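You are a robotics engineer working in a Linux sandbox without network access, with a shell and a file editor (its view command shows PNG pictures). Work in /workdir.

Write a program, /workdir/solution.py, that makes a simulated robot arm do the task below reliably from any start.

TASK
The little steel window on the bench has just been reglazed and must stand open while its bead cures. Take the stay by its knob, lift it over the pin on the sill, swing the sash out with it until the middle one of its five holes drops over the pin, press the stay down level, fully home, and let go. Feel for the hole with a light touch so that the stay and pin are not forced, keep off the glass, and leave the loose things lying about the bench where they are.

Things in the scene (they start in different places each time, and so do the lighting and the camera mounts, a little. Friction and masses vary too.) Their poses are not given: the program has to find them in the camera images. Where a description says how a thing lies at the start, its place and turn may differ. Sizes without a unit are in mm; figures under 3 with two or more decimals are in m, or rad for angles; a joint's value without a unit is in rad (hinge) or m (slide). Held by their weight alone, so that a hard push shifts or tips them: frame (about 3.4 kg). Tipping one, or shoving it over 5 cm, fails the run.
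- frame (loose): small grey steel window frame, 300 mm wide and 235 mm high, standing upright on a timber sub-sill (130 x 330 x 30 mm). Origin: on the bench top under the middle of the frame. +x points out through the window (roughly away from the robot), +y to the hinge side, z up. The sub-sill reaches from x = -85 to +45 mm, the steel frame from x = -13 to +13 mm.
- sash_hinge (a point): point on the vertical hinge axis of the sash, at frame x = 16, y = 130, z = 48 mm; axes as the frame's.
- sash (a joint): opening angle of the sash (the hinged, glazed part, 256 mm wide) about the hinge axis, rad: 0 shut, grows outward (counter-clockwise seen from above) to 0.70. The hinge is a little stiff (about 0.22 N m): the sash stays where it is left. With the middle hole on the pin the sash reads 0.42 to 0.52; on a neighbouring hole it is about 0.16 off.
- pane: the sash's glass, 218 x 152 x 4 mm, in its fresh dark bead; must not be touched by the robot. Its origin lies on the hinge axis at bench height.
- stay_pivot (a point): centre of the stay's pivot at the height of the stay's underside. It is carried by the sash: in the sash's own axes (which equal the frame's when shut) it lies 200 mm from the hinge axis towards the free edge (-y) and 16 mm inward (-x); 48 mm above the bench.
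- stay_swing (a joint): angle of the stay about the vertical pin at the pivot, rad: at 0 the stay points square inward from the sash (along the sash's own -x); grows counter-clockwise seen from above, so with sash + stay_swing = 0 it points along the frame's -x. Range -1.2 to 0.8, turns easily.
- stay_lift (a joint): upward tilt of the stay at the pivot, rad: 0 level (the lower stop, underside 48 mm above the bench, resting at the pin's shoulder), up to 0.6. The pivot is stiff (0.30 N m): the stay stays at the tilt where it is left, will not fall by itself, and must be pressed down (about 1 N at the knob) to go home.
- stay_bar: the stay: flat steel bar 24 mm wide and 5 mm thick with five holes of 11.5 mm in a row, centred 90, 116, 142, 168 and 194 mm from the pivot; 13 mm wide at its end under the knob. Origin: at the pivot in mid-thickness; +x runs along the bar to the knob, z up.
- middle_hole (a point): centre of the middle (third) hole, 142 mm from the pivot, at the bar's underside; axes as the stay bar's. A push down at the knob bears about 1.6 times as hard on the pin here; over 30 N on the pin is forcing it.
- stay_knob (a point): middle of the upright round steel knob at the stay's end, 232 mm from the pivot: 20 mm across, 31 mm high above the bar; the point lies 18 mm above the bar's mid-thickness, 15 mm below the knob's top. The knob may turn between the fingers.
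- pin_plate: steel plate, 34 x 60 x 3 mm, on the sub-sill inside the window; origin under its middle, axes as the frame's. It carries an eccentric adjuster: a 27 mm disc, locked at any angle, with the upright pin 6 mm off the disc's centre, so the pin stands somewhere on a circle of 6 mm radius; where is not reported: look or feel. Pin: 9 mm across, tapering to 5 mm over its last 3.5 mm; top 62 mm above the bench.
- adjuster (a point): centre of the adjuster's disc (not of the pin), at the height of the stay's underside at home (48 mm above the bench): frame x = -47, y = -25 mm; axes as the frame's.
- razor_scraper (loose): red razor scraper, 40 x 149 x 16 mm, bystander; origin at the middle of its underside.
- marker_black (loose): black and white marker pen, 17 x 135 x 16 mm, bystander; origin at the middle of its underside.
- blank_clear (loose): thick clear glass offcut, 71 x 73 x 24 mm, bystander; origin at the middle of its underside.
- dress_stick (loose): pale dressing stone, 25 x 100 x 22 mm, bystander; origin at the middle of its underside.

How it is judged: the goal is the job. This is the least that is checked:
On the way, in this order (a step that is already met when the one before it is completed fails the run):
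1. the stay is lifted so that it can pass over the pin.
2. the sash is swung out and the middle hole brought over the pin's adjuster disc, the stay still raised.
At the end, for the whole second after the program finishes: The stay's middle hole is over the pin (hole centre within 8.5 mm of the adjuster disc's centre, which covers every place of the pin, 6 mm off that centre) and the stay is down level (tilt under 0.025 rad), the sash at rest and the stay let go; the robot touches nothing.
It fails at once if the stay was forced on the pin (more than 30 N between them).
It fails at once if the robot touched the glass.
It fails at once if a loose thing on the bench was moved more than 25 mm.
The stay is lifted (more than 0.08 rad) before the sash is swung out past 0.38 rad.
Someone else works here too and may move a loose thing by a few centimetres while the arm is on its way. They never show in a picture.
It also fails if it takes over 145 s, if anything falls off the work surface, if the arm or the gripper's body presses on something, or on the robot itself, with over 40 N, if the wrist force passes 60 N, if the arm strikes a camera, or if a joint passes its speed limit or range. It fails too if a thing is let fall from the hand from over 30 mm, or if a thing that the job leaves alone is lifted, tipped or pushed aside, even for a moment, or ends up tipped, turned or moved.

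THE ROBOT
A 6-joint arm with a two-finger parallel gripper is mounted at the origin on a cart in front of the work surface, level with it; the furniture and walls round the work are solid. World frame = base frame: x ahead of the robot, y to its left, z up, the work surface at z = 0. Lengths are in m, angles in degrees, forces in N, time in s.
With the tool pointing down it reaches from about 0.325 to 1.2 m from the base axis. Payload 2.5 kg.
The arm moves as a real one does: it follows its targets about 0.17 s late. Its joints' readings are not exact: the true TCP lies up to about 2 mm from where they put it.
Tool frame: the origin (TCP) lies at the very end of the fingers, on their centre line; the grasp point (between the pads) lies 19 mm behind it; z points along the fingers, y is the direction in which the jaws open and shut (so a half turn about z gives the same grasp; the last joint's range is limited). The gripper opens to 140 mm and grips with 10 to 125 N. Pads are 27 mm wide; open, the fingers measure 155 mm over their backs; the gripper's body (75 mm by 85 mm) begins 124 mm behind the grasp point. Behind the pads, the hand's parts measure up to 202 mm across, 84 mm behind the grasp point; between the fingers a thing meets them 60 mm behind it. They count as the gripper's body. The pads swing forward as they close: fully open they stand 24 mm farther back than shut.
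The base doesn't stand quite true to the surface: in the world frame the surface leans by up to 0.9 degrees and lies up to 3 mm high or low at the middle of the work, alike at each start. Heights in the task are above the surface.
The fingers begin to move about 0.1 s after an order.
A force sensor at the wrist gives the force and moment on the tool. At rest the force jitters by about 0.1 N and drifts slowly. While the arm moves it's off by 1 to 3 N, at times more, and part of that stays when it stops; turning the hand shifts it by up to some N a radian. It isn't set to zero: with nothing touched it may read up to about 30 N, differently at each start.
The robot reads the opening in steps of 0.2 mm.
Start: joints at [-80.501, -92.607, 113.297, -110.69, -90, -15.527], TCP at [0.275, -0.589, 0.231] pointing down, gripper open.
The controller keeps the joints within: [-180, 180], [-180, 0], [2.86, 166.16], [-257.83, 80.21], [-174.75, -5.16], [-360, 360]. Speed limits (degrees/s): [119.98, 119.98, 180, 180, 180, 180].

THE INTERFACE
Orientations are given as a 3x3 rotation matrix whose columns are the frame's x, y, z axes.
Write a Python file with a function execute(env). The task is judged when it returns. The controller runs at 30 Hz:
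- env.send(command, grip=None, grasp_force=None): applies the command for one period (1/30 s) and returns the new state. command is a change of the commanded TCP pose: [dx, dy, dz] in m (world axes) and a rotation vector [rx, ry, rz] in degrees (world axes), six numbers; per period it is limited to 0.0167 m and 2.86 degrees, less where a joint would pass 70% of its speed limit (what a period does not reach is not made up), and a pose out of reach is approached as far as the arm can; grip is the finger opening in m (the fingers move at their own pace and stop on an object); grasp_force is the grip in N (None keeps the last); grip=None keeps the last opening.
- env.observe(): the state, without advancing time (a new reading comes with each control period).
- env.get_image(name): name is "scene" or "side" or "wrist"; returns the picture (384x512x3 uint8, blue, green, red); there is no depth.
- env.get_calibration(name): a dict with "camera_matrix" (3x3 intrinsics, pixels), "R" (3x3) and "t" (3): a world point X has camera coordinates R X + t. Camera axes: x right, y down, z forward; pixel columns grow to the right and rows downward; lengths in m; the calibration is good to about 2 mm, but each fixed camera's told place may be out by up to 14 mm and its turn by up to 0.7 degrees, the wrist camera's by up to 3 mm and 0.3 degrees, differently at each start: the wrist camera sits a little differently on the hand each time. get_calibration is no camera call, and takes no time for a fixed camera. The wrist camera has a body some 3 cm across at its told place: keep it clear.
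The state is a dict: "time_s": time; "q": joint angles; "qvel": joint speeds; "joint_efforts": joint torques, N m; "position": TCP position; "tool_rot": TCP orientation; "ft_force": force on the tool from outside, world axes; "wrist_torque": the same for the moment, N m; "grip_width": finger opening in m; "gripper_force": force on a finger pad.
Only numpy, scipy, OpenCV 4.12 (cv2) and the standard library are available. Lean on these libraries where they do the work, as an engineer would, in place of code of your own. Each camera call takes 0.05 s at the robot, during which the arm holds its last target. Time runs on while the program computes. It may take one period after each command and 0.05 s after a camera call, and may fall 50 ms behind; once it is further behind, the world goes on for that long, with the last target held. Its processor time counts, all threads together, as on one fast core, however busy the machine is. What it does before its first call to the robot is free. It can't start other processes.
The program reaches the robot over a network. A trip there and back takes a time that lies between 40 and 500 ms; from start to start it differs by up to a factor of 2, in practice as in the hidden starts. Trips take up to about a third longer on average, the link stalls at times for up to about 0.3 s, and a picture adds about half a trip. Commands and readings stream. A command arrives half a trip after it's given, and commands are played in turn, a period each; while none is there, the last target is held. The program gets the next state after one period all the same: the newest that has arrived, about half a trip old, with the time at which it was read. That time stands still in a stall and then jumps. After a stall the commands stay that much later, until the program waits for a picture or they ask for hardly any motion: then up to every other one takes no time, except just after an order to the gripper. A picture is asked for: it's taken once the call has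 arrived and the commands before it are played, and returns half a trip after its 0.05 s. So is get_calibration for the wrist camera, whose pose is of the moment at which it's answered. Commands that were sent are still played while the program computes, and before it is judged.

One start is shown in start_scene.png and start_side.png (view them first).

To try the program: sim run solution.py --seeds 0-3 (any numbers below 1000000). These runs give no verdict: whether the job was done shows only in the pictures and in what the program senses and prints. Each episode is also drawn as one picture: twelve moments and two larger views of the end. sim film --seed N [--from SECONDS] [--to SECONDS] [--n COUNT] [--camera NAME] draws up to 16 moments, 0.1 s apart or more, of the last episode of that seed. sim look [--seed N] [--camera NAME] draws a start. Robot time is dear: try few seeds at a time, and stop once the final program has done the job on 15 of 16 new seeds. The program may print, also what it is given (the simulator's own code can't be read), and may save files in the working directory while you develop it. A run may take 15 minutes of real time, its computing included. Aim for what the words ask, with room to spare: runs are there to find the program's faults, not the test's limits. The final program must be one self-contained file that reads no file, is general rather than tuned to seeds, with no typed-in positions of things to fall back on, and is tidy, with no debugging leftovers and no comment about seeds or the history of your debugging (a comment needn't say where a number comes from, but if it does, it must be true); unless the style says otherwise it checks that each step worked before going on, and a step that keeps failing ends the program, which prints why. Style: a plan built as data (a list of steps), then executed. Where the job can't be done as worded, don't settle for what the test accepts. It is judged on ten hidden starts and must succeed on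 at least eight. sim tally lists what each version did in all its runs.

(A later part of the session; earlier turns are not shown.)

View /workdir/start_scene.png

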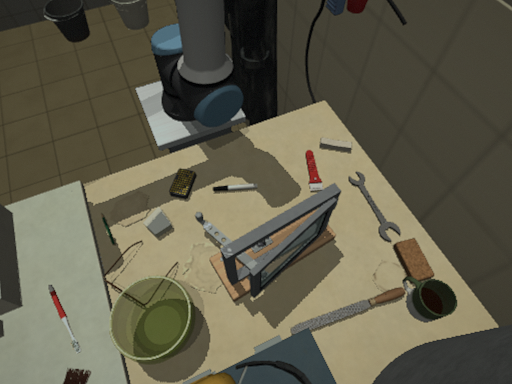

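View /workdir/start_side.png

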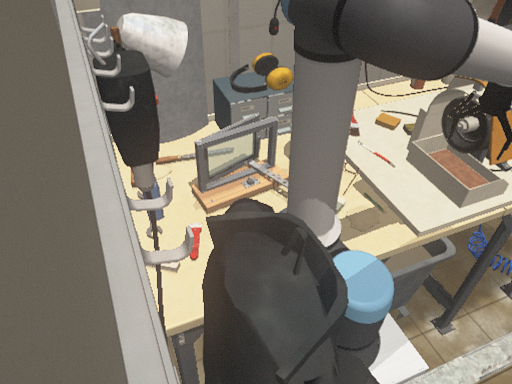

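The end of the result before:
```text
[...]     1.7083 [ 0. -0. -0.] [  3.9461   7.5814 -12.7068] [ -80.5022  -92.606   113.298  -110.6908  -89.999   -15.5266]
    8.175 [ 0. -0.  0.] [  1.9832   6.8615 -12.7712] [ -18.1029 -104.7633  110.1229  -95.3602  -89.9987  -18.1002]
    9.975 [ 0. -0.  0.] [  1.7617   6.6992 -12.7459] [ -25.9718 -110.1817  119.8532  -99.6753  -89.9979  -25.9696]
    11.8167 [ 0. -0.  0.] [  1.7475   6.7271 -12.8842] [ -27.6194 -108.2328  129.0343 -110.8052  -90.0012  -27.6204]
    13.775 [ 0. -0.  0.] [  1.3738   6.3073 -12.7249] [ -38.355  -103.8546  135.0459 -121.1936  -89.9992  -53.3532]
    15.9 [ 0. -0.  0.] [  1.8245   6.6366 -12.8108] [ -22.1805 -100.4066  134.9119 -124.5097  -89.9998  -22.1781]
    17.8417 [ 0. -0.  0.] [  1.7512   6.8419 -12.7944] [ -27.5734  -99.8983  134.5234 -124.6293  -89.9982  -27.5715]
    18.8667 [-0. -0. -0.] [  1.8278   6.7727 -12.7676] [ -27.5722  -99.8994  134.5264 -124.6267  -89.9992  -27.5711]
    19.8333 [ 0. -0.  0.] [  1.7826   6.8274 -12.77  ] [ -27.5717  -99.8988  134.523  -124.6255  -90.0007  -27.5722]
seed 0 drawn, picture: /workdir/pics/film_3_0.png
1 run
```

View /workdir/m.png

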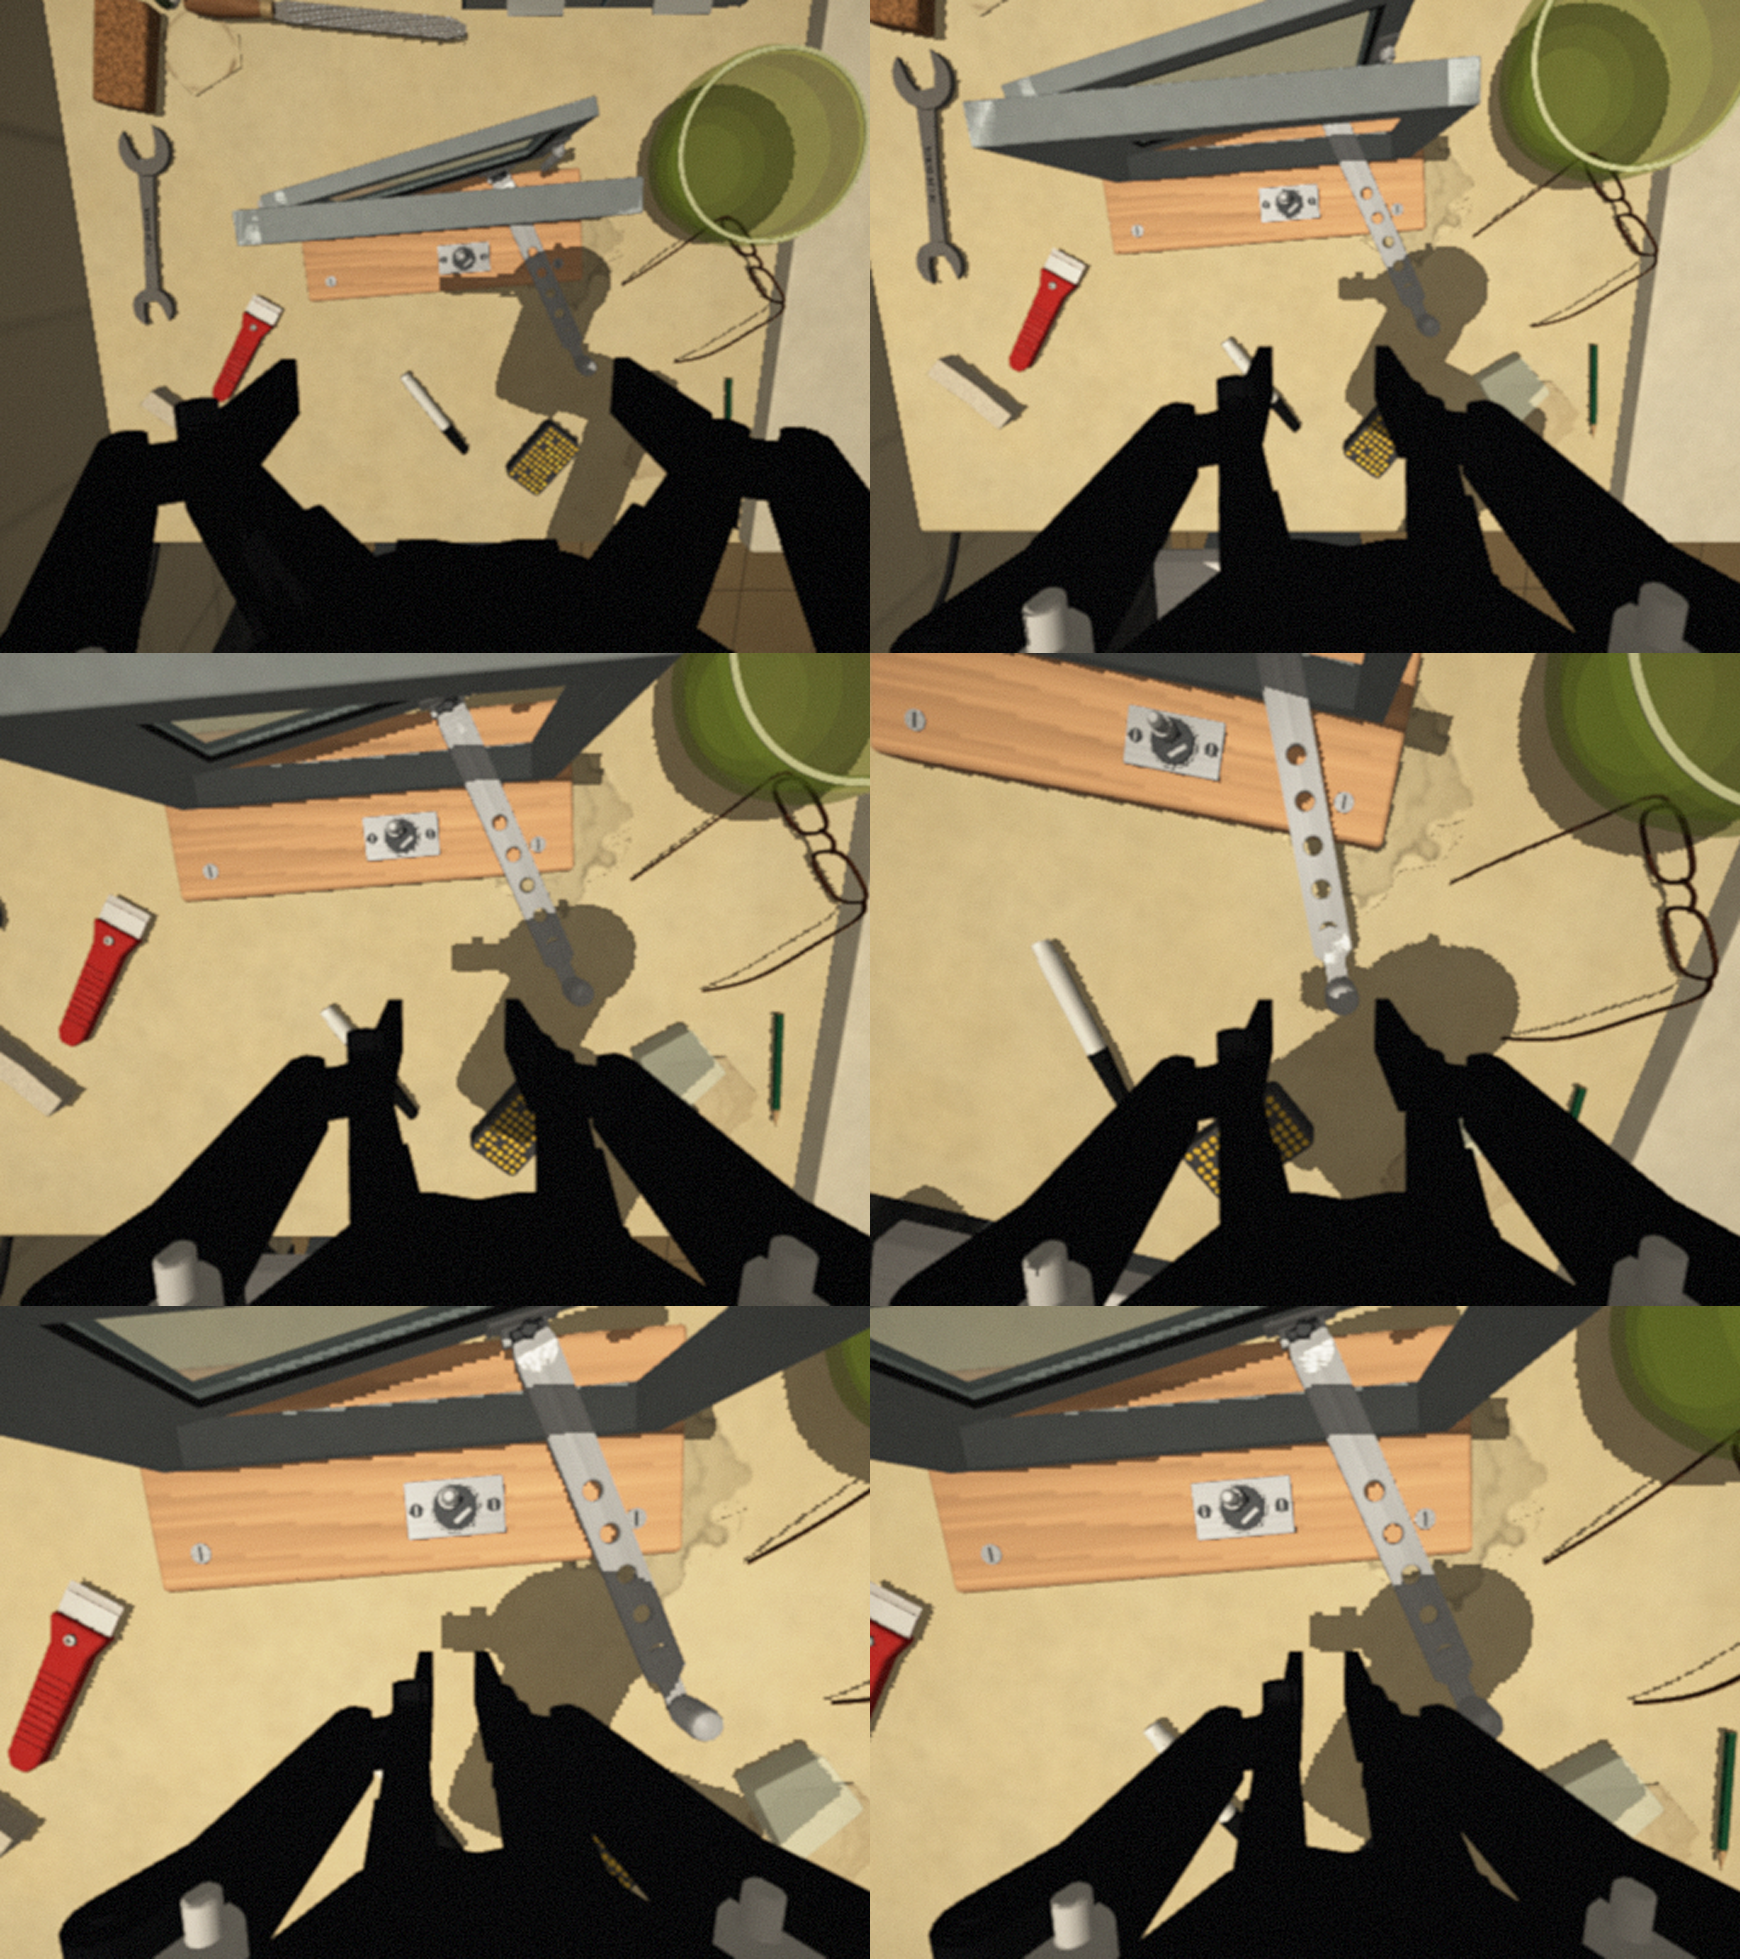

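```bash
cd /workdir; cat > v0.py <<'E'
import cv2,numpy as np,pickle
from scipy.optimize import least_squares
np.set_printoptions(precision=4,suppress=True)
o=pickle.load(open('d/p1.pkl','rb'))
def proj(c,X):
    x=(X@c['R'].T+c['t'])@c['camera_matrix'].T;return x[...,:2]/x[...,2:]
def tri(obs):
    r=least_squares(lambda X:np.concatenate([proj(o[i][1],X)-((np.array([u-870*((i-2)%2),v-653*((i-2)//2)])+.5)/1.7-.5) for i,u,v in obs]),[.6,0,0]);print(r.x,r.fun.round(1));return r.x
tri([(2,309,300),(3,1114,253),(4,184,900),(6,165,1590)])
tri([(3,1425,228),(4,574,869),(5,1385,846),(6,683,1548),(7,1472,1548)])
tri([(2,236,246),(3,971,147)]);tri([(2,642,211),(3,1480,103)]);tri([(2,642,177),(3,1480,57)]);tri([(2,598,97),(3,1415,-5)])
print('jamb');tri([(4,182,809),(6,165,1470),(3,1122,180)]);tri([(4,531,744),(6,637,1382)]);tri([(4,193,774),(6,177,1426),(3,1127,157)])
print('pin');P=tri([(3,1284,198),(4,393,827),(5,1155,718),(6,448,1495),(7,1232,1495)])
print('knob');tri([(3,1430,328),(4,581,993),(5,1343,997),(6,707,1727)])
t=[]
for i in (3,4,5,6,7):
    u,v=proj(o[i][1],P-[.005,.003,.015]).round().astype(int);t.append(cv2.resize(o[i][2][v-25:v+25,u-36:u+36],None,fx=8,fy=8,interpolation=cv2.INTER_CUBIC))
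t.append(cv2.resize(o[6][2][205:255,380:452],None,fx=8,fy=8,interpolation=cv2.INTER_CUBIC))
cv2.imwrite('m.png',np.vstack([np.hstack(t[:3]),np.hstack(t[3:])]))
E
python3 v0.py
```

View /workdir/m.png

```text
[0.5421 0.1676 0.0175] [ 0.1  0.2  0.   0.2 -0.4  0.2  0.2 -0.3]
[ 0.5686 -0.1669  0.0229] [ 1.6 -0.1  1.  -0.6 -1.3 -0.3 -0.9  0.2  0.4  0.3]
[0.6151 0.1595 0.2293] [ 0.2 -0.2 -0.1  0.2]
[ 0.6403 -0.1445  0.2258] [ 0.2 -0.1 -0.2  0.1]
[ 0.6644 -0.1417  0.2281] [ 0.5 -0.1 -0.4  0.1]
[ 0.7414 -0.1281  0.1301] [-5.3  1.8  4.4 -1.5]
jamb
[0.6132 0.1425 0.0475] [ 1.5 -0.7 -0.7 -0.  -0.7  0.9]
[ 0.6588 -0.1217  0.0461] [-0.  -0.3  0.   0.2]
[0.6385 0.1375 0.0386] [ 0.3  0.7 -0.4 -0.1  0.2 -0.7]
pin
[ 0.5984 -0.0185  0.0551] [ 0.4 -1.   0.5 -0.3  0.6  0.2  0.5  0.3 -1.8  0.4]
knob
[ 0.4744 -0.1604  0.0829] [ 0.8 -0.5  0.8  0.8 -1.4  0.6  0.  -1.1]
```

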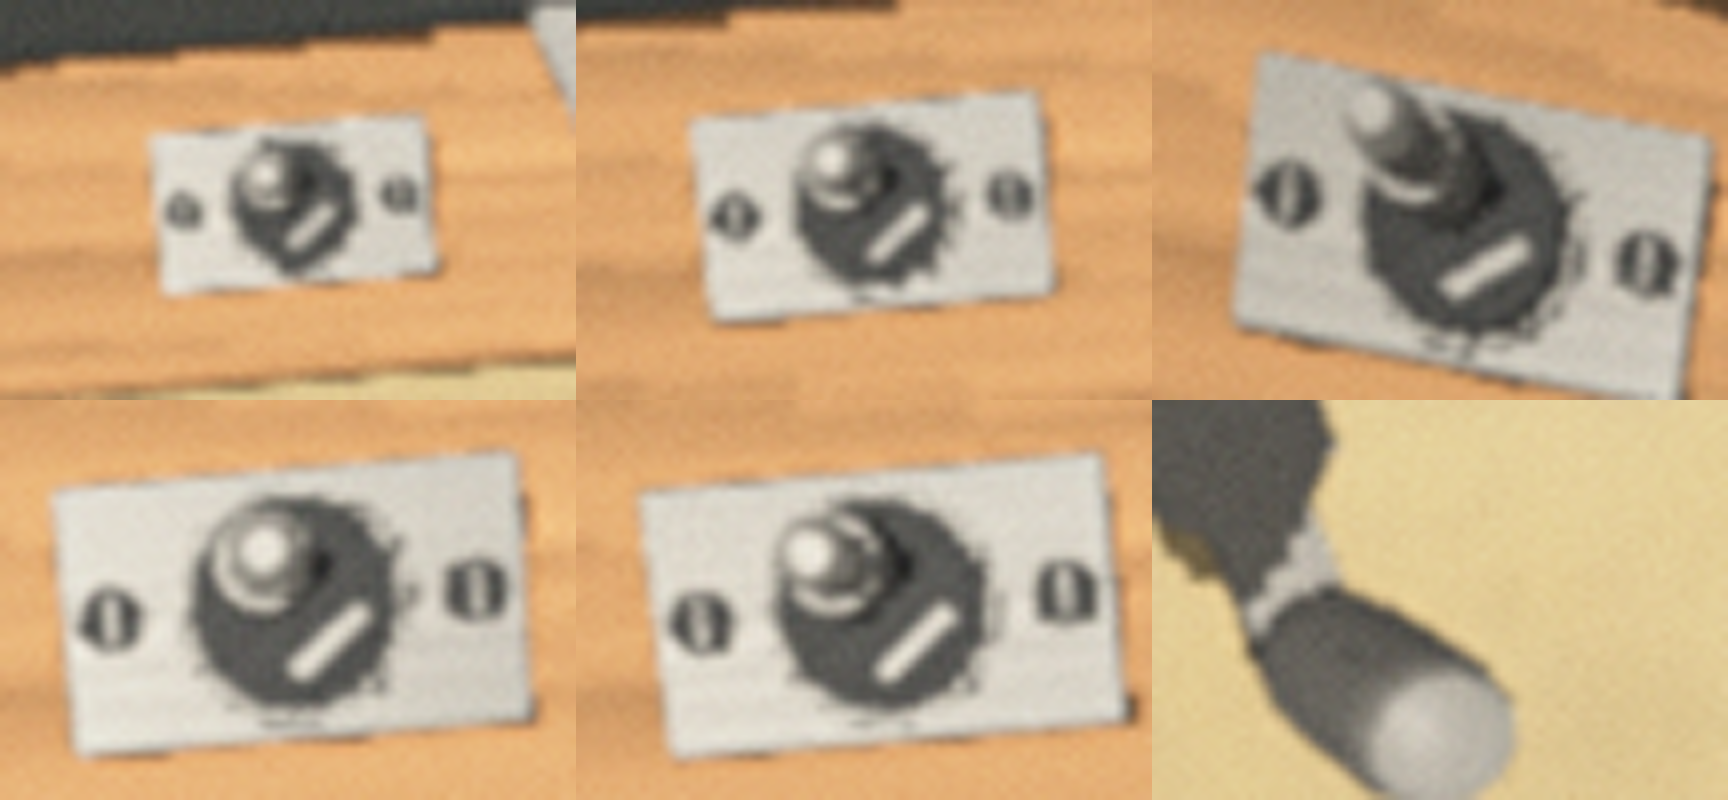

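```bash
cd /workdir; cat > v1.py <<'E'
import cv2,numpy as np,pickle
o=pickle.load(open('d/p1.pkl','rb'))
def w(im):
    f=im.astype(np.float32)+8; return np.clip(np.log(f[...,2]/f[...,0])*200+50,0,255).astype(np.uint8)
t=[w(o[i][2]) for i in (0,2,6)]+[w(cv2.imread(f'pics/look_{i}.png')) for i in (7,8,10,13,17,14)]
cv2.imwrite('m.png',np.vstack([np.hstack(t[i:i+3]) for i in (0,3,6)]))
cv2.imwrite('z.png',cv2.resize(o[6][2][:260,130:470],None,fx=4.5,fy=4.5,interpolation=cv2.INTER_CUBIC))
E
python3 v1.py
```

View /workdir/m.png

View /workdir/z.png

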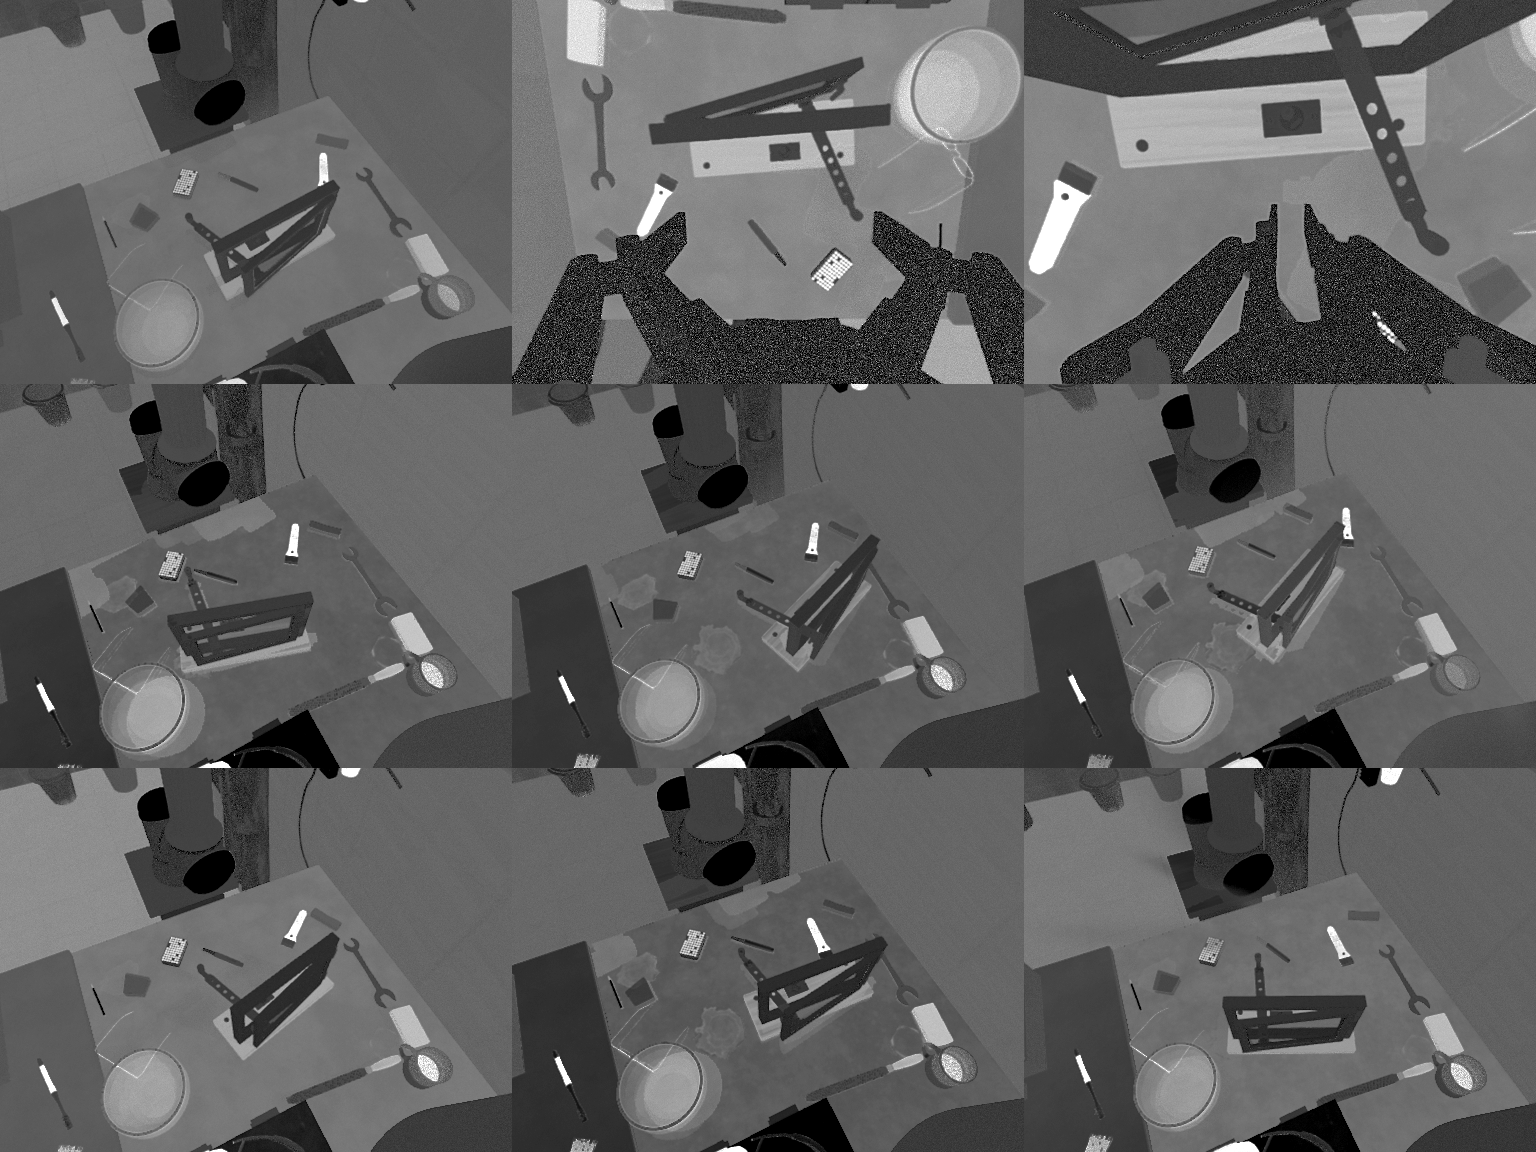

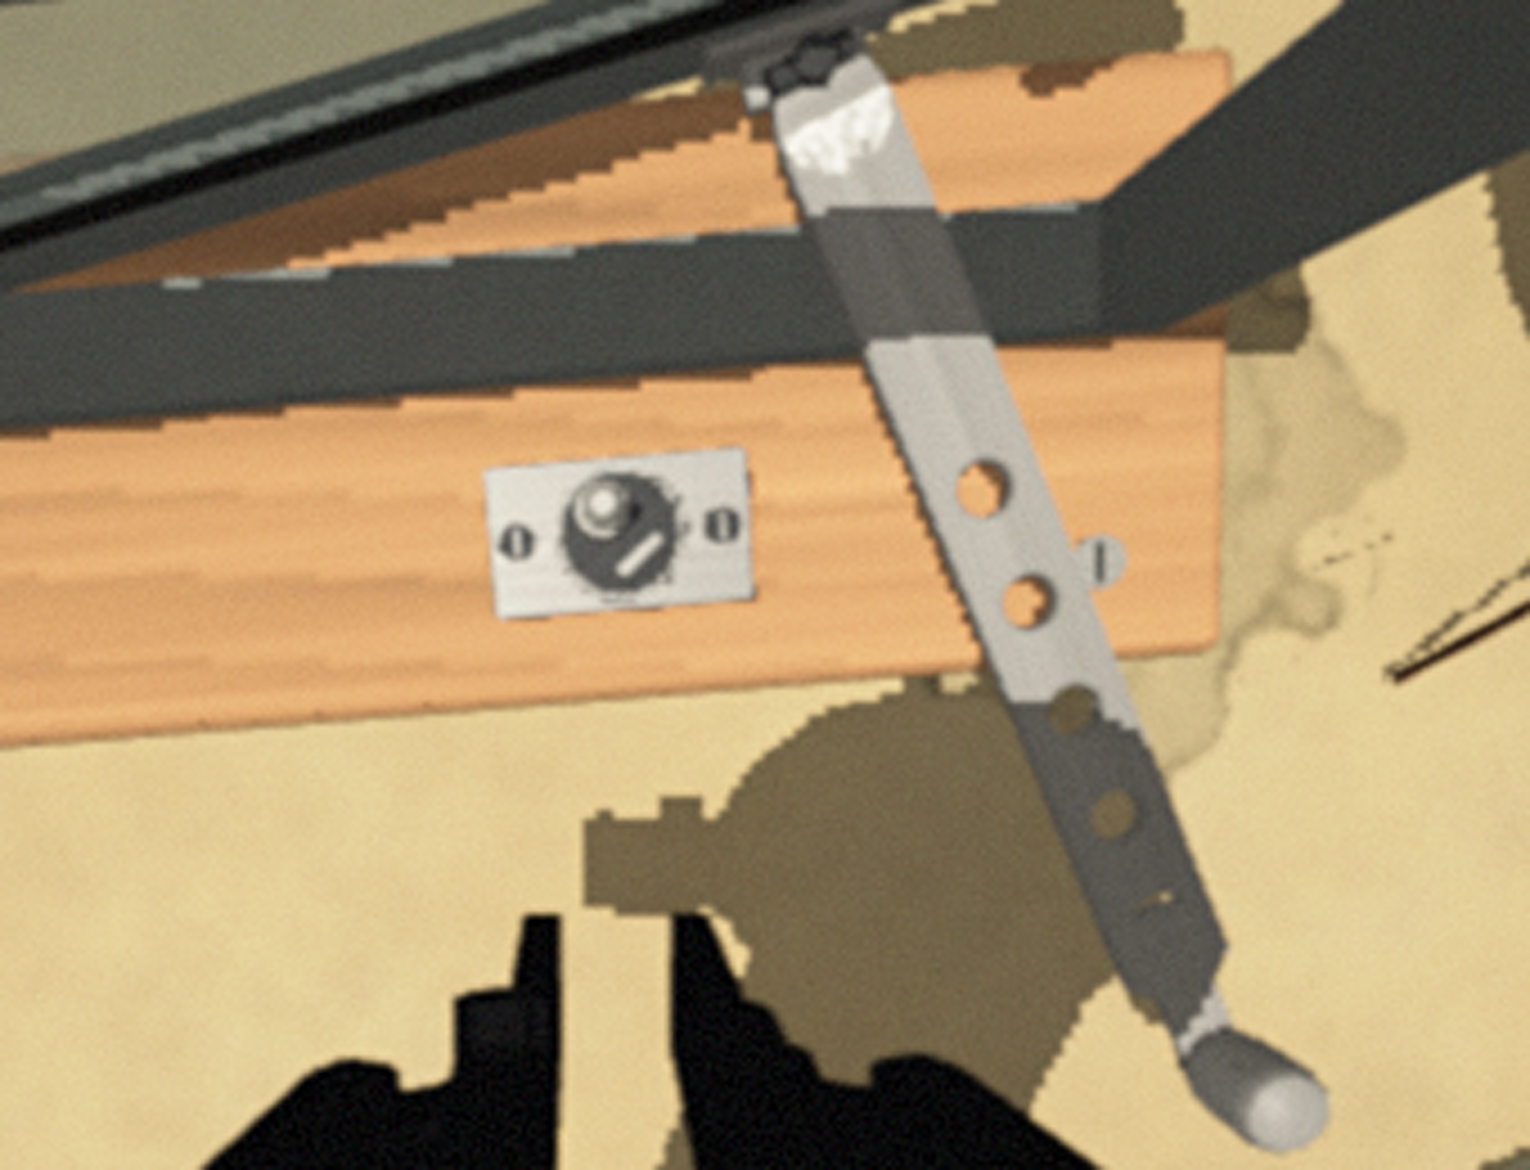

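```bash
cd /workdir; cat > vis.py <<'E'
import cv2
import numpy as np
from scipy.ndimage import map_coordinates
from scipy.optimize import least_squares
from scipy.spatial.transform import Rotation

# ---------------------------------------------------------------- the window
# A window state is the frame's pose followed by the three joints.
X, Y, Z, YAW, ROLL, PITCH, SASH, SWING, LIFT = range(9)
JOINTS = slice(SASH, LIFT + 1)
FRAME_BODY, SASH_BODY, STAY_BODY = range(3)

HINGE = np.array([0.016, 0.130, 0.0])
PIVOT = np.array([-0.016, -0.200, 0.0505])      # in the sash's axes, mid-thickness
ADJUSTER = np.array([-0.047, -0.025, 0.048])
PIN_OFFSET, PIN_TOP = 0.006, 0.062
HOLES, HOLE_RADIUS, BAR_HALF = (0.090, 0.116, 0.142, 0.168, 0.194), 0.00575, 0.0025
MIDDLE_HOLE = np.array([HOLES[2], 0.0, -BAR_HALF])
KNOB, KNOB_RADIUS = np.array([0.232, 0.0, 0.018]), 0.010

STEEL, TIMBER, HIDES_ONLY = 1, -1, 0
# body, kind, then the x, y and z extents in mm
BOXES = [
    (FRAME_BODY, TIMBER, (-85, 45), (-165, 165), (0, 30)),          # sub-sill
    (FRAME_BODY, STEEL, (-64, -30), (-55, 5), (30, 33)),            # pin plate
    (FRAME_BODY, STEEL, (-13, 13), (-150, 150), (30, 44)),          # bottom rail
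    (FRAME_BODY, STEEL, (-13, 13), (-150, 150), (215, 235)),        # head
    (FRAME_BODY, STEEL, (-13, 13), (-150, -130), (30, 235)),        # jambs
    (FRAME_BODY, STEEL, (-13, 13), (130, 150), (30, 235)),
    (SASH_BODY, STEEL, (-10, 8), (-256, 0), (200, 215)),            # sash top rail
    (SASH_BODY, HIDES_ONLY, (-10, 8), (-256, 0), (45, 215)),        # rest of the sash
    (STAY_BODY, STEEL, (15, 205), (-12, 12), (-2.5, 2.5)),          # bar
    (STAY_BODY, STEEL, (205, 232), (-6.5, 6.5), (-2.5, 2.5)),       # neck
    (STAY_BODY, HIDES_ONLY, (225, 239), (-7, 7), (2.5, 33)),        # core of the knob
]


def turn(axes, angles):
    return Rotation.from_euler(axes, angles).as_matrix()


def body_poses(w):
    """World rotations (3, 3, 3) and origins (3, 3) of the frame, the sash and the stay."""
    frame = turn("ZXY", w[YAW:PITCH + 1])
    sash = frame @ turn("Z", w[SASH])
    stay = sash @ turn("ZY", [np.pi + w[SWING], -w[LIFT]])
    hinge = w[:3] + frame @ HINGE
    return np.array([frame, sash, stay]), np.array([w[:3], hinge, hinge + sash @ PIVOT])


def to_world(w, body, points):
    """World position of points fixed in a body (one body, or one for each point)."""
    rotations, origins = body_poses(w)
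    return np.einsum("...ij,...j->...i", rotations[body], points) + origins[body]


def unit(v):
    return v / np.linalg.norm(v, axis=-1, keepdims=True)


# -------------------------------------------------------------------- vision
class View:
    """A calibrated picture. Steel is bluer than the bench and timber is redder,
    in light as in shadow, so edges are taken from the ratio of red to blue."""

    def __init__(self, image, calibration):
        self.image = image
        self.K, self.R, self.t = (np.array(calibration[k]) for k in ("camera_matrix", "R", "t"))
        self.eye = -self.R.T @ self.t
        smooth = cv2.GaussianBlur(image.astype(np.float32), (0, 0), 0.7) + 4
        self.blue, self.red = smooth[..., 0].copy(), smooth[..., 2].copy()
        self.warmth = np.log(self.red / self.blue)
        black = (smooth.max(axis=2) < 26).astype(np.uint8)      # the gripper
        black = cv2.morphologyEx(black, cv2.MORPH_OPEN, np.ones((5, 5), np.uint8))
        self.usable = 1.0 - cv2.dilate(black, np.ones((9, 9), np.uint8)).astype(np.float32)

    def project(self, points):
        p = (points @ self.R.T + self.t) @ self.K.T
        return p[..., :2] / p[..., 2:]


def sample(channel, pixels, order=1):
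    return map_coordinates(channel, [pixels[..., 1], pixels[..., 0]], order=order, mode="constant")


def box_outline(eye, low, high, spacing):
    """Points, tangents and outward directions along a box's silhouette seen from eye."""
    axes = np.eye(3)
    for along in range(3):
        a, b = (along + 1) % 3, (along + 2) % 3
        count = int((high[along] - low[along]) / spacing)
        for sa, ca in ((-1, low[a]), (1, high[a])):
            for sb, cb in ((-1, low[b]), (1, high[b])):
                if count > 1 and (sa * (eye[a] - ca) > 0) != (sb * (eye[b] - cb) > 0):
                    run = np.linspace(low[along], high[along], count + 2)[1:-1]
                    yield np.outer(run, axes[along]) + ca * axes[a] + cb * axes[b], \
                        axes[along], sa * axes[a] + sb * axes[b]


def round_outline(eye, x, radius, bottom, top, outward):
    """Silhouette of an upright cylinder (outward = 1) or bore (-1) on the stay."""
    angle = np.linspace(0, 2 * np.pi, 16, endpoint=False)
    radial = np.c_[np.cos(angle), np.sin(angle), 0 * angle]
    points = [x, 0, 0] + radius * radial
    wall_seen = outward * np.sum((eye - points) * radial, axis=1) > 0
    points[:, 2] = np.where(wall_seen, bottom, top)
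    return points, np.cross([0, 0, 1], radial), outward * radial


def outline(w, view, bodies, spacing=0.005):
    """The visible silhouette of the model: each point's body, its place in that body,
    and the picture direction across the edge in which the colour gets warmer."""
    rotations, origins = body_poses(w)
    eyes = np.einsum("bji,bj->bi", rotations, view.eye - origins)
    boxes = [(body, kind, *np.transpose(size) / 1000) for body, kind, *size in BOXES]
    parts = [(body, i, p, tangent, kind * out)
             for i, (body, kind, low, high) in enumerate(boxes) if kind and body in bodies
             for p, tangent, out in box_outline(eyes[body], low, high, spacing)]
    if STAY_BODY in bodies:
        eye = eyes[STAY_BODY]
        parts += [(STAY_BODY, len(boxes) - 3, *round_outline(eye, x, HOLE_RADIUS, -BAR_HALF, BAR_HALF, -1))
                  for x in HOLES]
        parts.append((STAY_BODY, len(boxes) - 1, *round_outline(eye, KNOB[0], KNOB_RADIUS, 0.008, 0.031, 1)))
    body, owner = (np.concatenate([np.full(len(p[2]), p[k]) for p in parts]) for k in (0, 1))
    local, tangent, warm = (np.concatenate([np.broadcast_to(p[k], p[2].shape) for p in parts]) for k in (2, 3, 4))

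    world = to_world(w, body, local)
    pixels = view.project(world)
    tangent, warm = (view.project(to_world(w, body, local + 1e-4 * d)) - pixels for d in (tangent, warm))
    across = unit(tangent[:, ::-1] * [1, -1])
    across *= np.sign(np.sum(across * warm, axis=1, keepdims=True))

    keep = (world @ view.R[2] + view.t[2]) > 0.03
    for i, (box_body, kind, low, high) in enumerate(boxes):
        ray = (world - view.eye) @ rotations[box_body]
        with np.errstate(divide="ignore", invalid="ignore"):
            cuts = (np.array([low, high])[:, None] - eyes[box_body]) / ray
        enter, leave = cuts.min(axis=0).max(axis=1), cuts.max(axis=0).min(axis=1)
        hidden = enter < 0.999 if kind == TIMBER else enter > 0    # steel on steel shows no edge
        keep &= ~((enter < leave) & hidden & (owner != i)) | (kind == HIDES_ONLY) & (body == SASH_BODY)
    return body[keep], local[keep], across[keep]


def edge_score(view, pixels, across, blur):
    """Mean strength (0 to 1) of the colour edges under outlines given in pixels."""
    smooth = cv2.GaussianBlur(view.warmth, (0, 0), blur)
    slope = [sample(g * view.usable, pixels, 0) for g in np.gradient(smooth)[::-1]]
    strength = (slope[0] * across[..., 0] + slope[1] * across[..., 1]) * blur
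    return np.clip(strength / 0.07, -0.3, 1).mean(axis=-1)


def find_edges(view, pixels, across, reach):
    """Offset to the best colour edge across each outline point, and whether there is one."""
    step = 0.5
    offsets = np.arange(-reach - 2 * step, reach + 2.5 * step, step)
    lines = pixels[:, None] + offsets[:, None] * across[:, None]
    red, blue = sample(view.red, lines) + 1e-3, sample(view.blue, lines) + 1e-3
    # this cross product peaks midway across an edge, however unlike the two sides' brightness
    change = red[:, 2:] * blue[:, :-2] - blue[:, 2:] * red[:, :-2]
    rows = np.arange(len(pixels))
    best = 1 + np.argmax(change[:, 1:-1], axis=1)
    before, peak, after = (change[rows, best + k] for k in (-1, 0, 1))
    fraction = 0.5 * (before - after) / np.minimum(before - 2 * peak + after, -1e-6)
    found = (peak > np.maximum(before, after)) & (peak > 0.025 * (red * blue)[rows, best + 1])
    seen = sample(view.usable, lines, 0).min(axis=1) > 0
    return offsets[best + 1] + step * fraction, found & seen, seen


def refine(w, view, spread, reaches=(5, 3, 2, 2)):
    """Fit the model to the picture, starting from w, which is good to about spread.
    Returns the new state and, for each body, the share of its outline that fits."""
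    prior = w.copy()
    for reach in reaches:
        body, local, across = outline(w, view, (FRAME_BODY, STAY_BODY))
        pixels = view.project(to_world(w, body, local))
        offset, found, seen = find_edges(view, pixels, across, reach)
        target = pixels + offset[:, None] * across

        def miss(state):
            return np.sum((view.project(to_world(state, body, local)) - target) * across, axis=1)

        def residuals(u):
            error = miss(prior + u * spread)[found] / (0.2 * reach)
            return np.r_[np.sign(error) * np.sqrt(np.log1p(error ** 2)), u]

        w = prior + spread * least_squares(residuals, (w - prior) / spread, method="lm", xtol=1e-4, ftol=1e-4).x
    good = found & (np.abs(miss(w)) < 1)
    return w, {b: good[body == b].sum() / max(seen[body == b].sum(), 30) for b in (FRAME_BODY, STAY_BODY)}


def search_frame(view, xs, ys, yaws, blur):
    """Best frame pose on a grid of places and headings."""
    best, best_score = None, -np.inf
    shifts = np.array([(x, y, 0) for x in xs - xs.mean() for y in ys - ys.mean()])
    for yaw in yaws:
        w = np.array([xs.mean(), ys.mean(), 0, yaw, 0, 0, 0.15, 0, 0])
        body, local, across = outline(w, view, (FRAME_BODY,), spacing=0.014)
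        scores = edge_score(view, view.project(to_world(w, body, local) + shifts[:, None]), across, blur)
        if scores.max() > best_score:
            best_score = scores.max()
            w[:3] += shifts[scores.argmax()]
            best = w
    return best, best_score


def search_stay(w, view):
    """Best sash angle and stay swing for a known frame pose, the stay lying level."""
    best, best_score = None, -np.inf
    for middle in np.arange(-1.1, 0.8, 0.2):
        for sash in np.arange(0, 0.5, 0.0125):
            state = np.r_[w[:SASH], sash, middle, 0]
            body, local, across = outline(state, view, (STAY_BODY,))
            trials = [np.r_[w[:SASH], sash, middle + d, 0] for d in np.arange(-0.1, 0.1, 0.0125)]
            pixels = view.project(np.array([to_world(s, STAY_BODY, local) for s in trials]))
            scores = edge_score(view, pixels, across, 1.2) * len(local)
            if scores.max() > best_score:
                best, best_score = trials[scores.argmax()], scores.max()
    return best, best_score
E
cat > dbg.py <<'E'
from vis import *
import pickle,time
np.set_printoptions(precision=4,suppress=True,linewidth=150)
def draw(w,v,s=3,crop=None,bodies=(0,1,2)):
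    im=cv2.resize(v.image,None,fx=s,fy=s,interpolation=cv2.INTER_CUBIC)
    b,l,a=outline(w,v,bodies);p=v.project(to_world(w,b,l));off,f,seen=find_edges(v,p,a,2)
    for q,k,o in zip(p,f,off):
        if abs(q).max()<2000: cv2.circle(im,tuple(((q+.5)*s-.5).round().astype(int)),1,(0,255,0) if k and abs(o)<.6 else (255,0,0) if k else (0,0,255),-1)
    if crop: im=im[int(crop[0]*s):int(crop[1]*s),int(crop[2]*s):int(crop[3]*s)]
    return im
def tile(t,n,name='m.png'):
    t=list(t)
    while len(t)%n:t.append(t[0]*0)
    cv2.imwrite(name,np.vstack([np.hstack(t[i:i+n]) for i in range(0,len(t),n)]))
E
cat > v2.py <<'E'
from dbg import *
o=pickle.load(open('d/p1.pkl','rb'))
V=[View(x[2],x[1]) for x in o]
t=time.time();w,s=search_frame(V[0],np.arange(.45,.85,.008),np.arange(-.2,.25,.008),np.radians(np.arange(-48,49,3)),2.);print(w,s,time.time()-t)
sp=np.array([.01,.01,.005,.03,.01,.01,.05,.05,.002])
t=time.time();w,s=search_frame(V[2],w[0]+np.arange(-.04,.041,.004),w[1]+np.arange(-.04,.041,.004),w[3]+np.radians(np.arange(-6,6.1,1)),1.5);print(w,s,time.time()-t)
t=time.time();w,s=search_stay(w,V[3]);print(w,s,time.time()-t)
T=[]
for v in V[2:8]:
    t=time.time();w,q=refine(w,v,sp);print(w,q,time.time()-t,to_world(w,2,KNOB),to_world(w,0,ADJUSTER));T.append(draw(w,v,2,(0,260,30,512)))
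tile(T,2)
E
python3 v2.py
```

View /workdir/m.png

```text
[0.626  0.008  0.     0.0524 0.     0.     0.15   0.     0.    ] 0.767388512453334 1.0587821006774902
[0.638  0.008  0.     0.0698 0.     0.     0.15   0.     0.    ] 0.8854990021420134 0.06774234771728516
[0.638  0.008  0.     0.0698 0.     0.     0.2    0.1875 0.    ] 149.22757134680523 1.5923123359680176
[ 0.6393  0.0075 -0.0049  0.0769  0.0042  0.0033  0.1902  0.1839  0.0002] {0: np.float64(0.9710610932475884), 2: np.float64(0.9024390243902439)} 0.06068754196166992 [ 0.4741 -0.1602  0.0635] [ 0.5945 -0.0212  0.0431]
[ 0.6388  0.0067 -0.0047  0.0784 -0.0043  0.0075  0.1912  0.1822  0.0002] {0: np.float64(0.9413333333333334), 2: np.float64(0.927710843373494)} 0.09238576889038086 [ 0.4742 -0.1604  0.0658] [ 0.5942 -0.0217  0.0437]
[ 0.6389  0.0064 -0.0044  0.0777 -0.006   0.0078  0.1913  0.1846  0.0001] {0: np.float64(0.9241573033707865), 2: np.float64(0.9)} 0.06227231025695801 [ 0.4744 -0.161   0.0664] [ 0.5943 -0.0218  0.0441]
[ 0.6382  0.0053 -0.0009  0.0789 -0.011   0.0037  0.1918  0.1824  0.0005] {0: np.float64(0.9470899470899471), 2: np.float64(0.906832298136646)} 0.06814432144165039 [ 0.4735 -0.1616  0.0701] [ 0.5934 -0.0228  0.0476]
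[ 0.6384  0.0056 -0.0041  0.0774 -0.001   0.0093  0.1913  0.1835  0.0028] {0: np.float64(0.9155844155844156), 2: np.float64(0.8647058823529412)} 0.06792640686035156 [ 0.474  -0.1618  0.0668] [ 0.594  -0.0229  0.0443]
[ 0.638   0.0054 -0.004   0.0782 -0.0005  0.0145  0.1911  0.1813  0.0041] {0: np.float64(0.9147540983606557), 2: np.float64(0.8641975308641975)} 0.07236504554748535 [ 0.4739 -0.1617  0.0681] [ 0.5938 -0.0231  0.0447]
```

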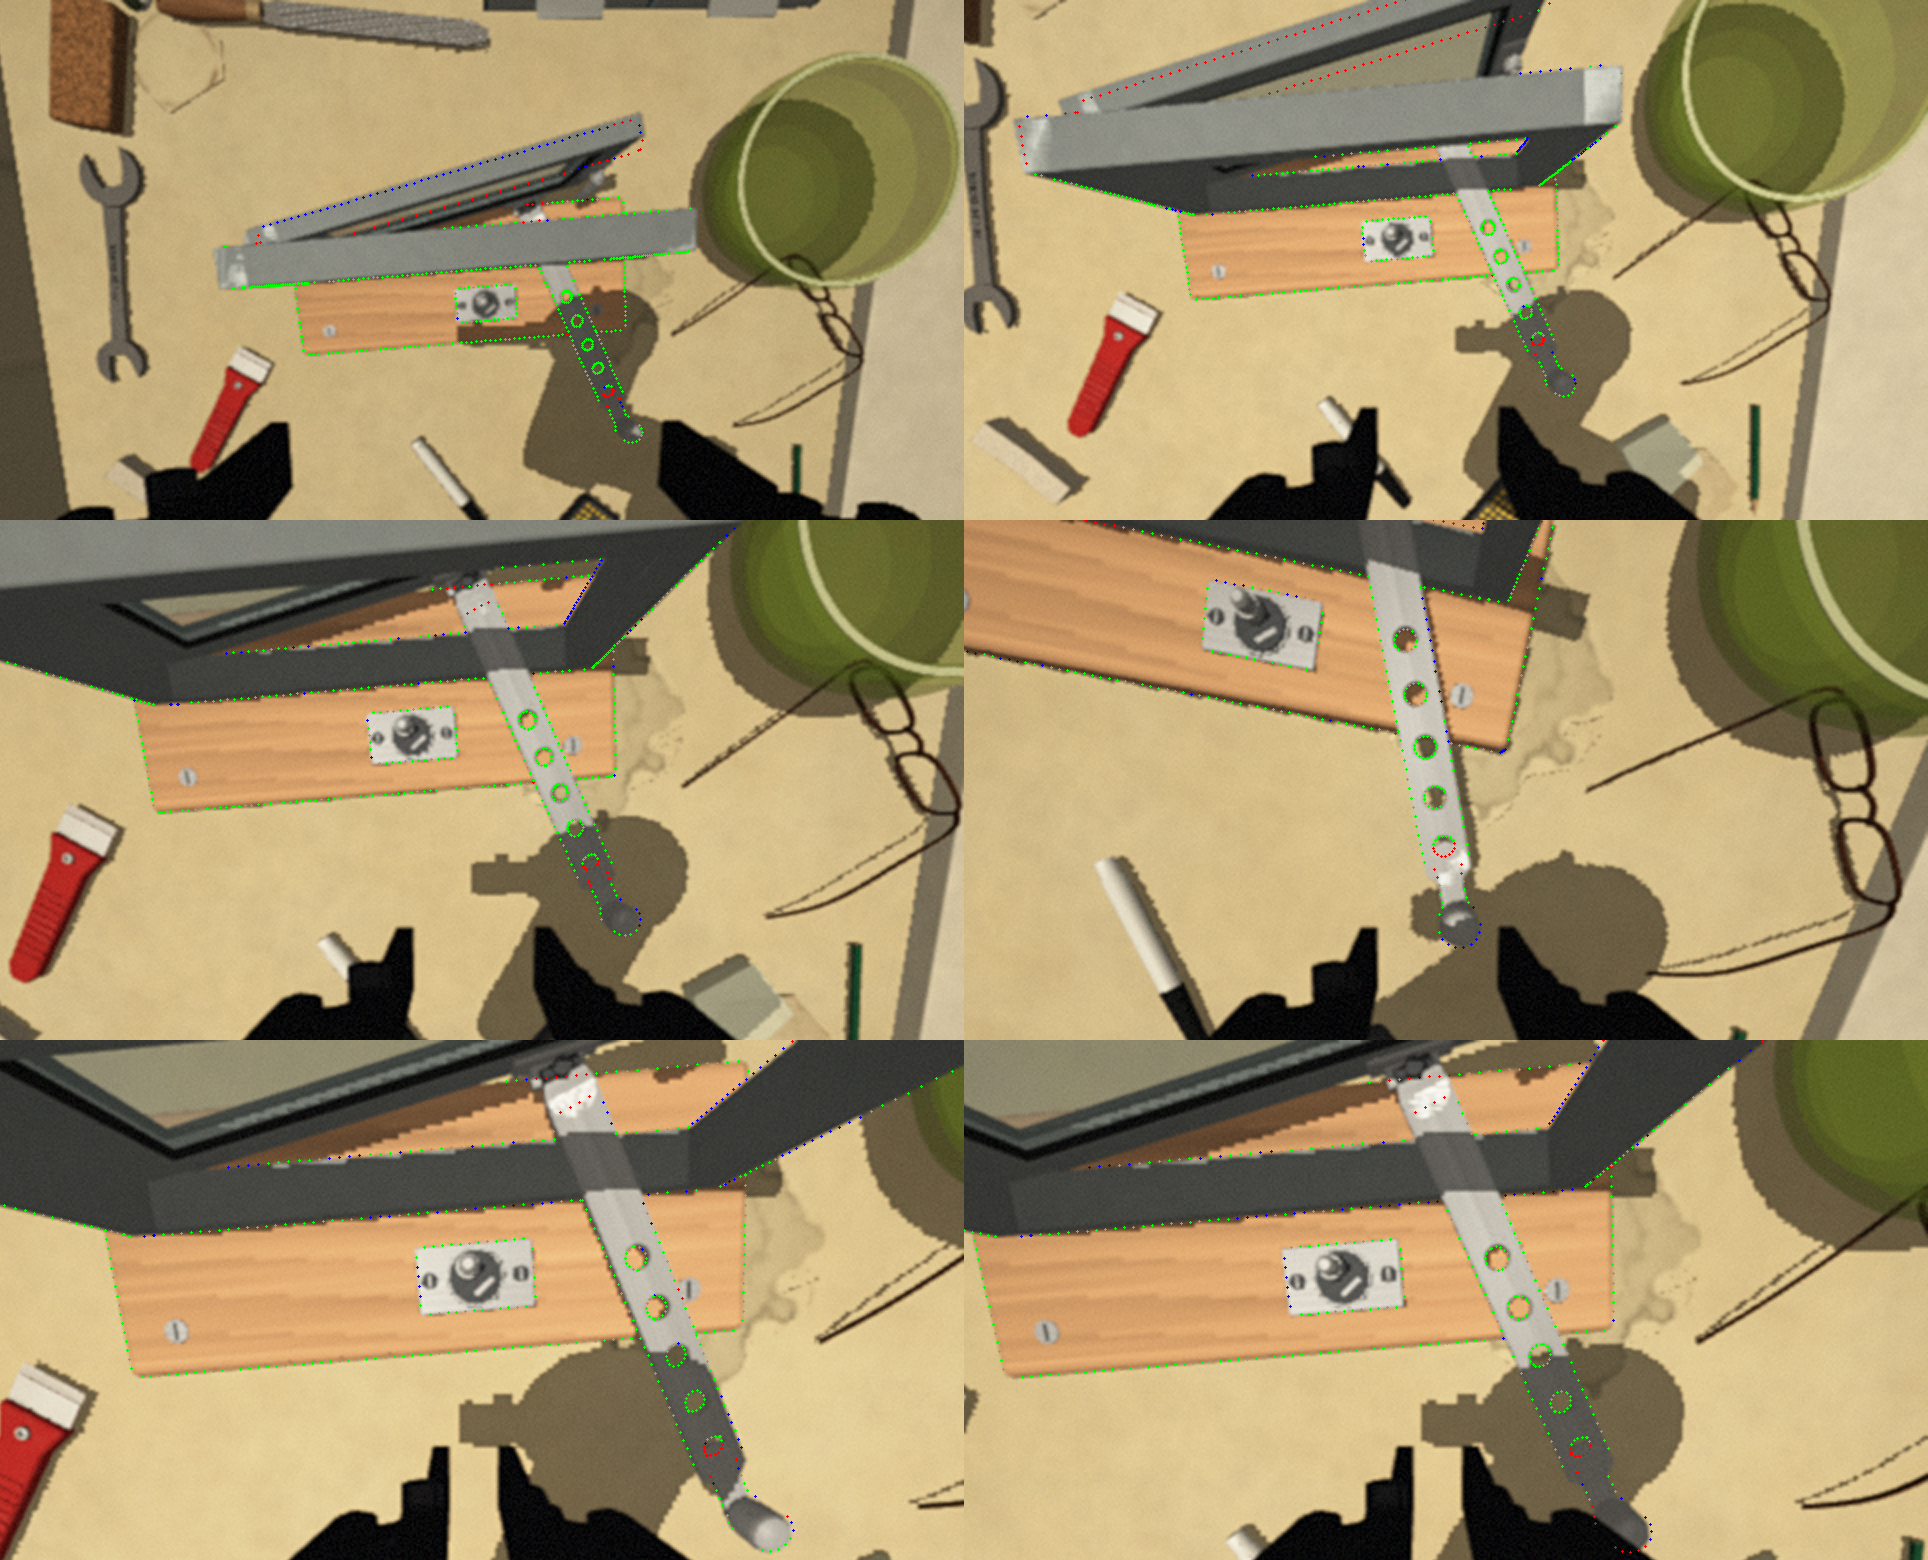

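```bash
cd /workdir; cat > v3.py <<'E'
from dbg import *
import sys
o=pickle.load(open('d/p1.pkl','rb'))
V=[View(x[2],x[1]) for x in o][2:8]
w=np.array([0.6393,0.0075,-0.0049,0.0769,0.0042,0.0033,0.1902,0.1839,0]);sp=np.array([.01,.01,.005,.03,.01,.01,.05,.05,.002])
D=[]
for v in V:
    wi,_=refine(w,v,sp);b,l,a=outline(wi,v,(0,2),.003);p=v.project(to_world(wi,b,l));off,f,_=find_edges(v,p,a,2.5)
    D.append((v,b[f],l[f],a[f],(p+off[:,None]*a)[f]))
def res(x,use):
    x=x*use;r=[]
    for v,b,l,a,t in D:
        l=l.copy();F=b==0
        m=F&np.isclose(abs(l[:,1]),.13);l[m,1]+=np.sign(l[m,1])*x[19]*1e-3
        m=F&np.isclose(l[:,2],.044);l[m,2]+=x[20]*1e-3
        m=F&(l[:,0]<-.029)&(l[:,0]>-.065)&(abs(l[:,1])<.06);l[m,:2]+=x[21:23]*1e-3
        P=(to_world(w+np.r_[x[:8],0]*1e-3,b,l)@v.R.T+v.t)@Rotation.from_rotvec(x[11:14]*1e-3).as_matrix().T+x[8:11]*1e-3
        n=P[:,:2]/P[:,2:];n=n*(1+x[14]*1e-2*(n**2).sum(1,keepdims=True))*(1+x[15]*1e-2)
        r.append(((n*v.K[0,0]+v.K[:2,2]+x[16:18]-t)*a).sum(1)+x[18])
    return np.r_[np.concatenate(r),x[8:11]/6,x[11:14]/10,x[16:18]/6]
for off in ([14,15,16,17],[15,16,17],[14,16,17],[16,17],[]):
    use=np.ones(23);use[off]=0
    r=least_squares(res,np.zeros(23),args=(use,),loss='cauchy',f_scale=.4);print(off,round(r.cost,1),np.median(abs(r.fun)).round(3),(r.x*use).round(2))
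E
python3 v3.py
```

```text
[14, 15, 16, 17] 155.7 0.215 [  0.42  -2.58   1.26  -0.59 -19.31   4.3    1.1   -0.75   1.87   1.47   0.23   1.57  -6.97  -2.55  -0.    -0.    -0.    -0.    -0.06   1.72  -2.95
  -0.36   0.37]
[15, 16, 17] 155.6 0.213 [  0.42  -2.74   1.14  -0.61 -19.83   4.19   1.2   -0.88   1.77   1.5    0.23   1.59  -7.    -2.61   0.15   0.     0.     0.    -0.06   1.74  -3.
  -0.35   0.38]
[14, 16, 17] 151.0 0.206 [  0.42  -2.74   3.42  -0.33 -18.65   4.18   1.03  -0.06   1.37   1.59   0.24   3.28  -6.32  -2.1    0.    -0.74  -0.     0.    -0.07   1.75  -3.1
  -0.36   0.32]
[16, 17] 151.0 0.205 [  0.42  -2.79   3.36  -0.34 -18.82   4.14   1.06  -0.1    1.34   1.59   0.24   3.28  -6.34  -2.13   0.05  -0.73   0.    -0.    -0.07   1.76  -3.11
  -0.35   0.32]
[] 145.7 0.197 [  0.62  -3.12   3.07  -1.73 -19.45   4.67   0.98   1.17   1.12   1.74   0.26  12.36 -10.31  -4.01  -0.4   -0.88   1.22   2.53  -0.04   1.88  -3.77
  -0.36   0.24]
```

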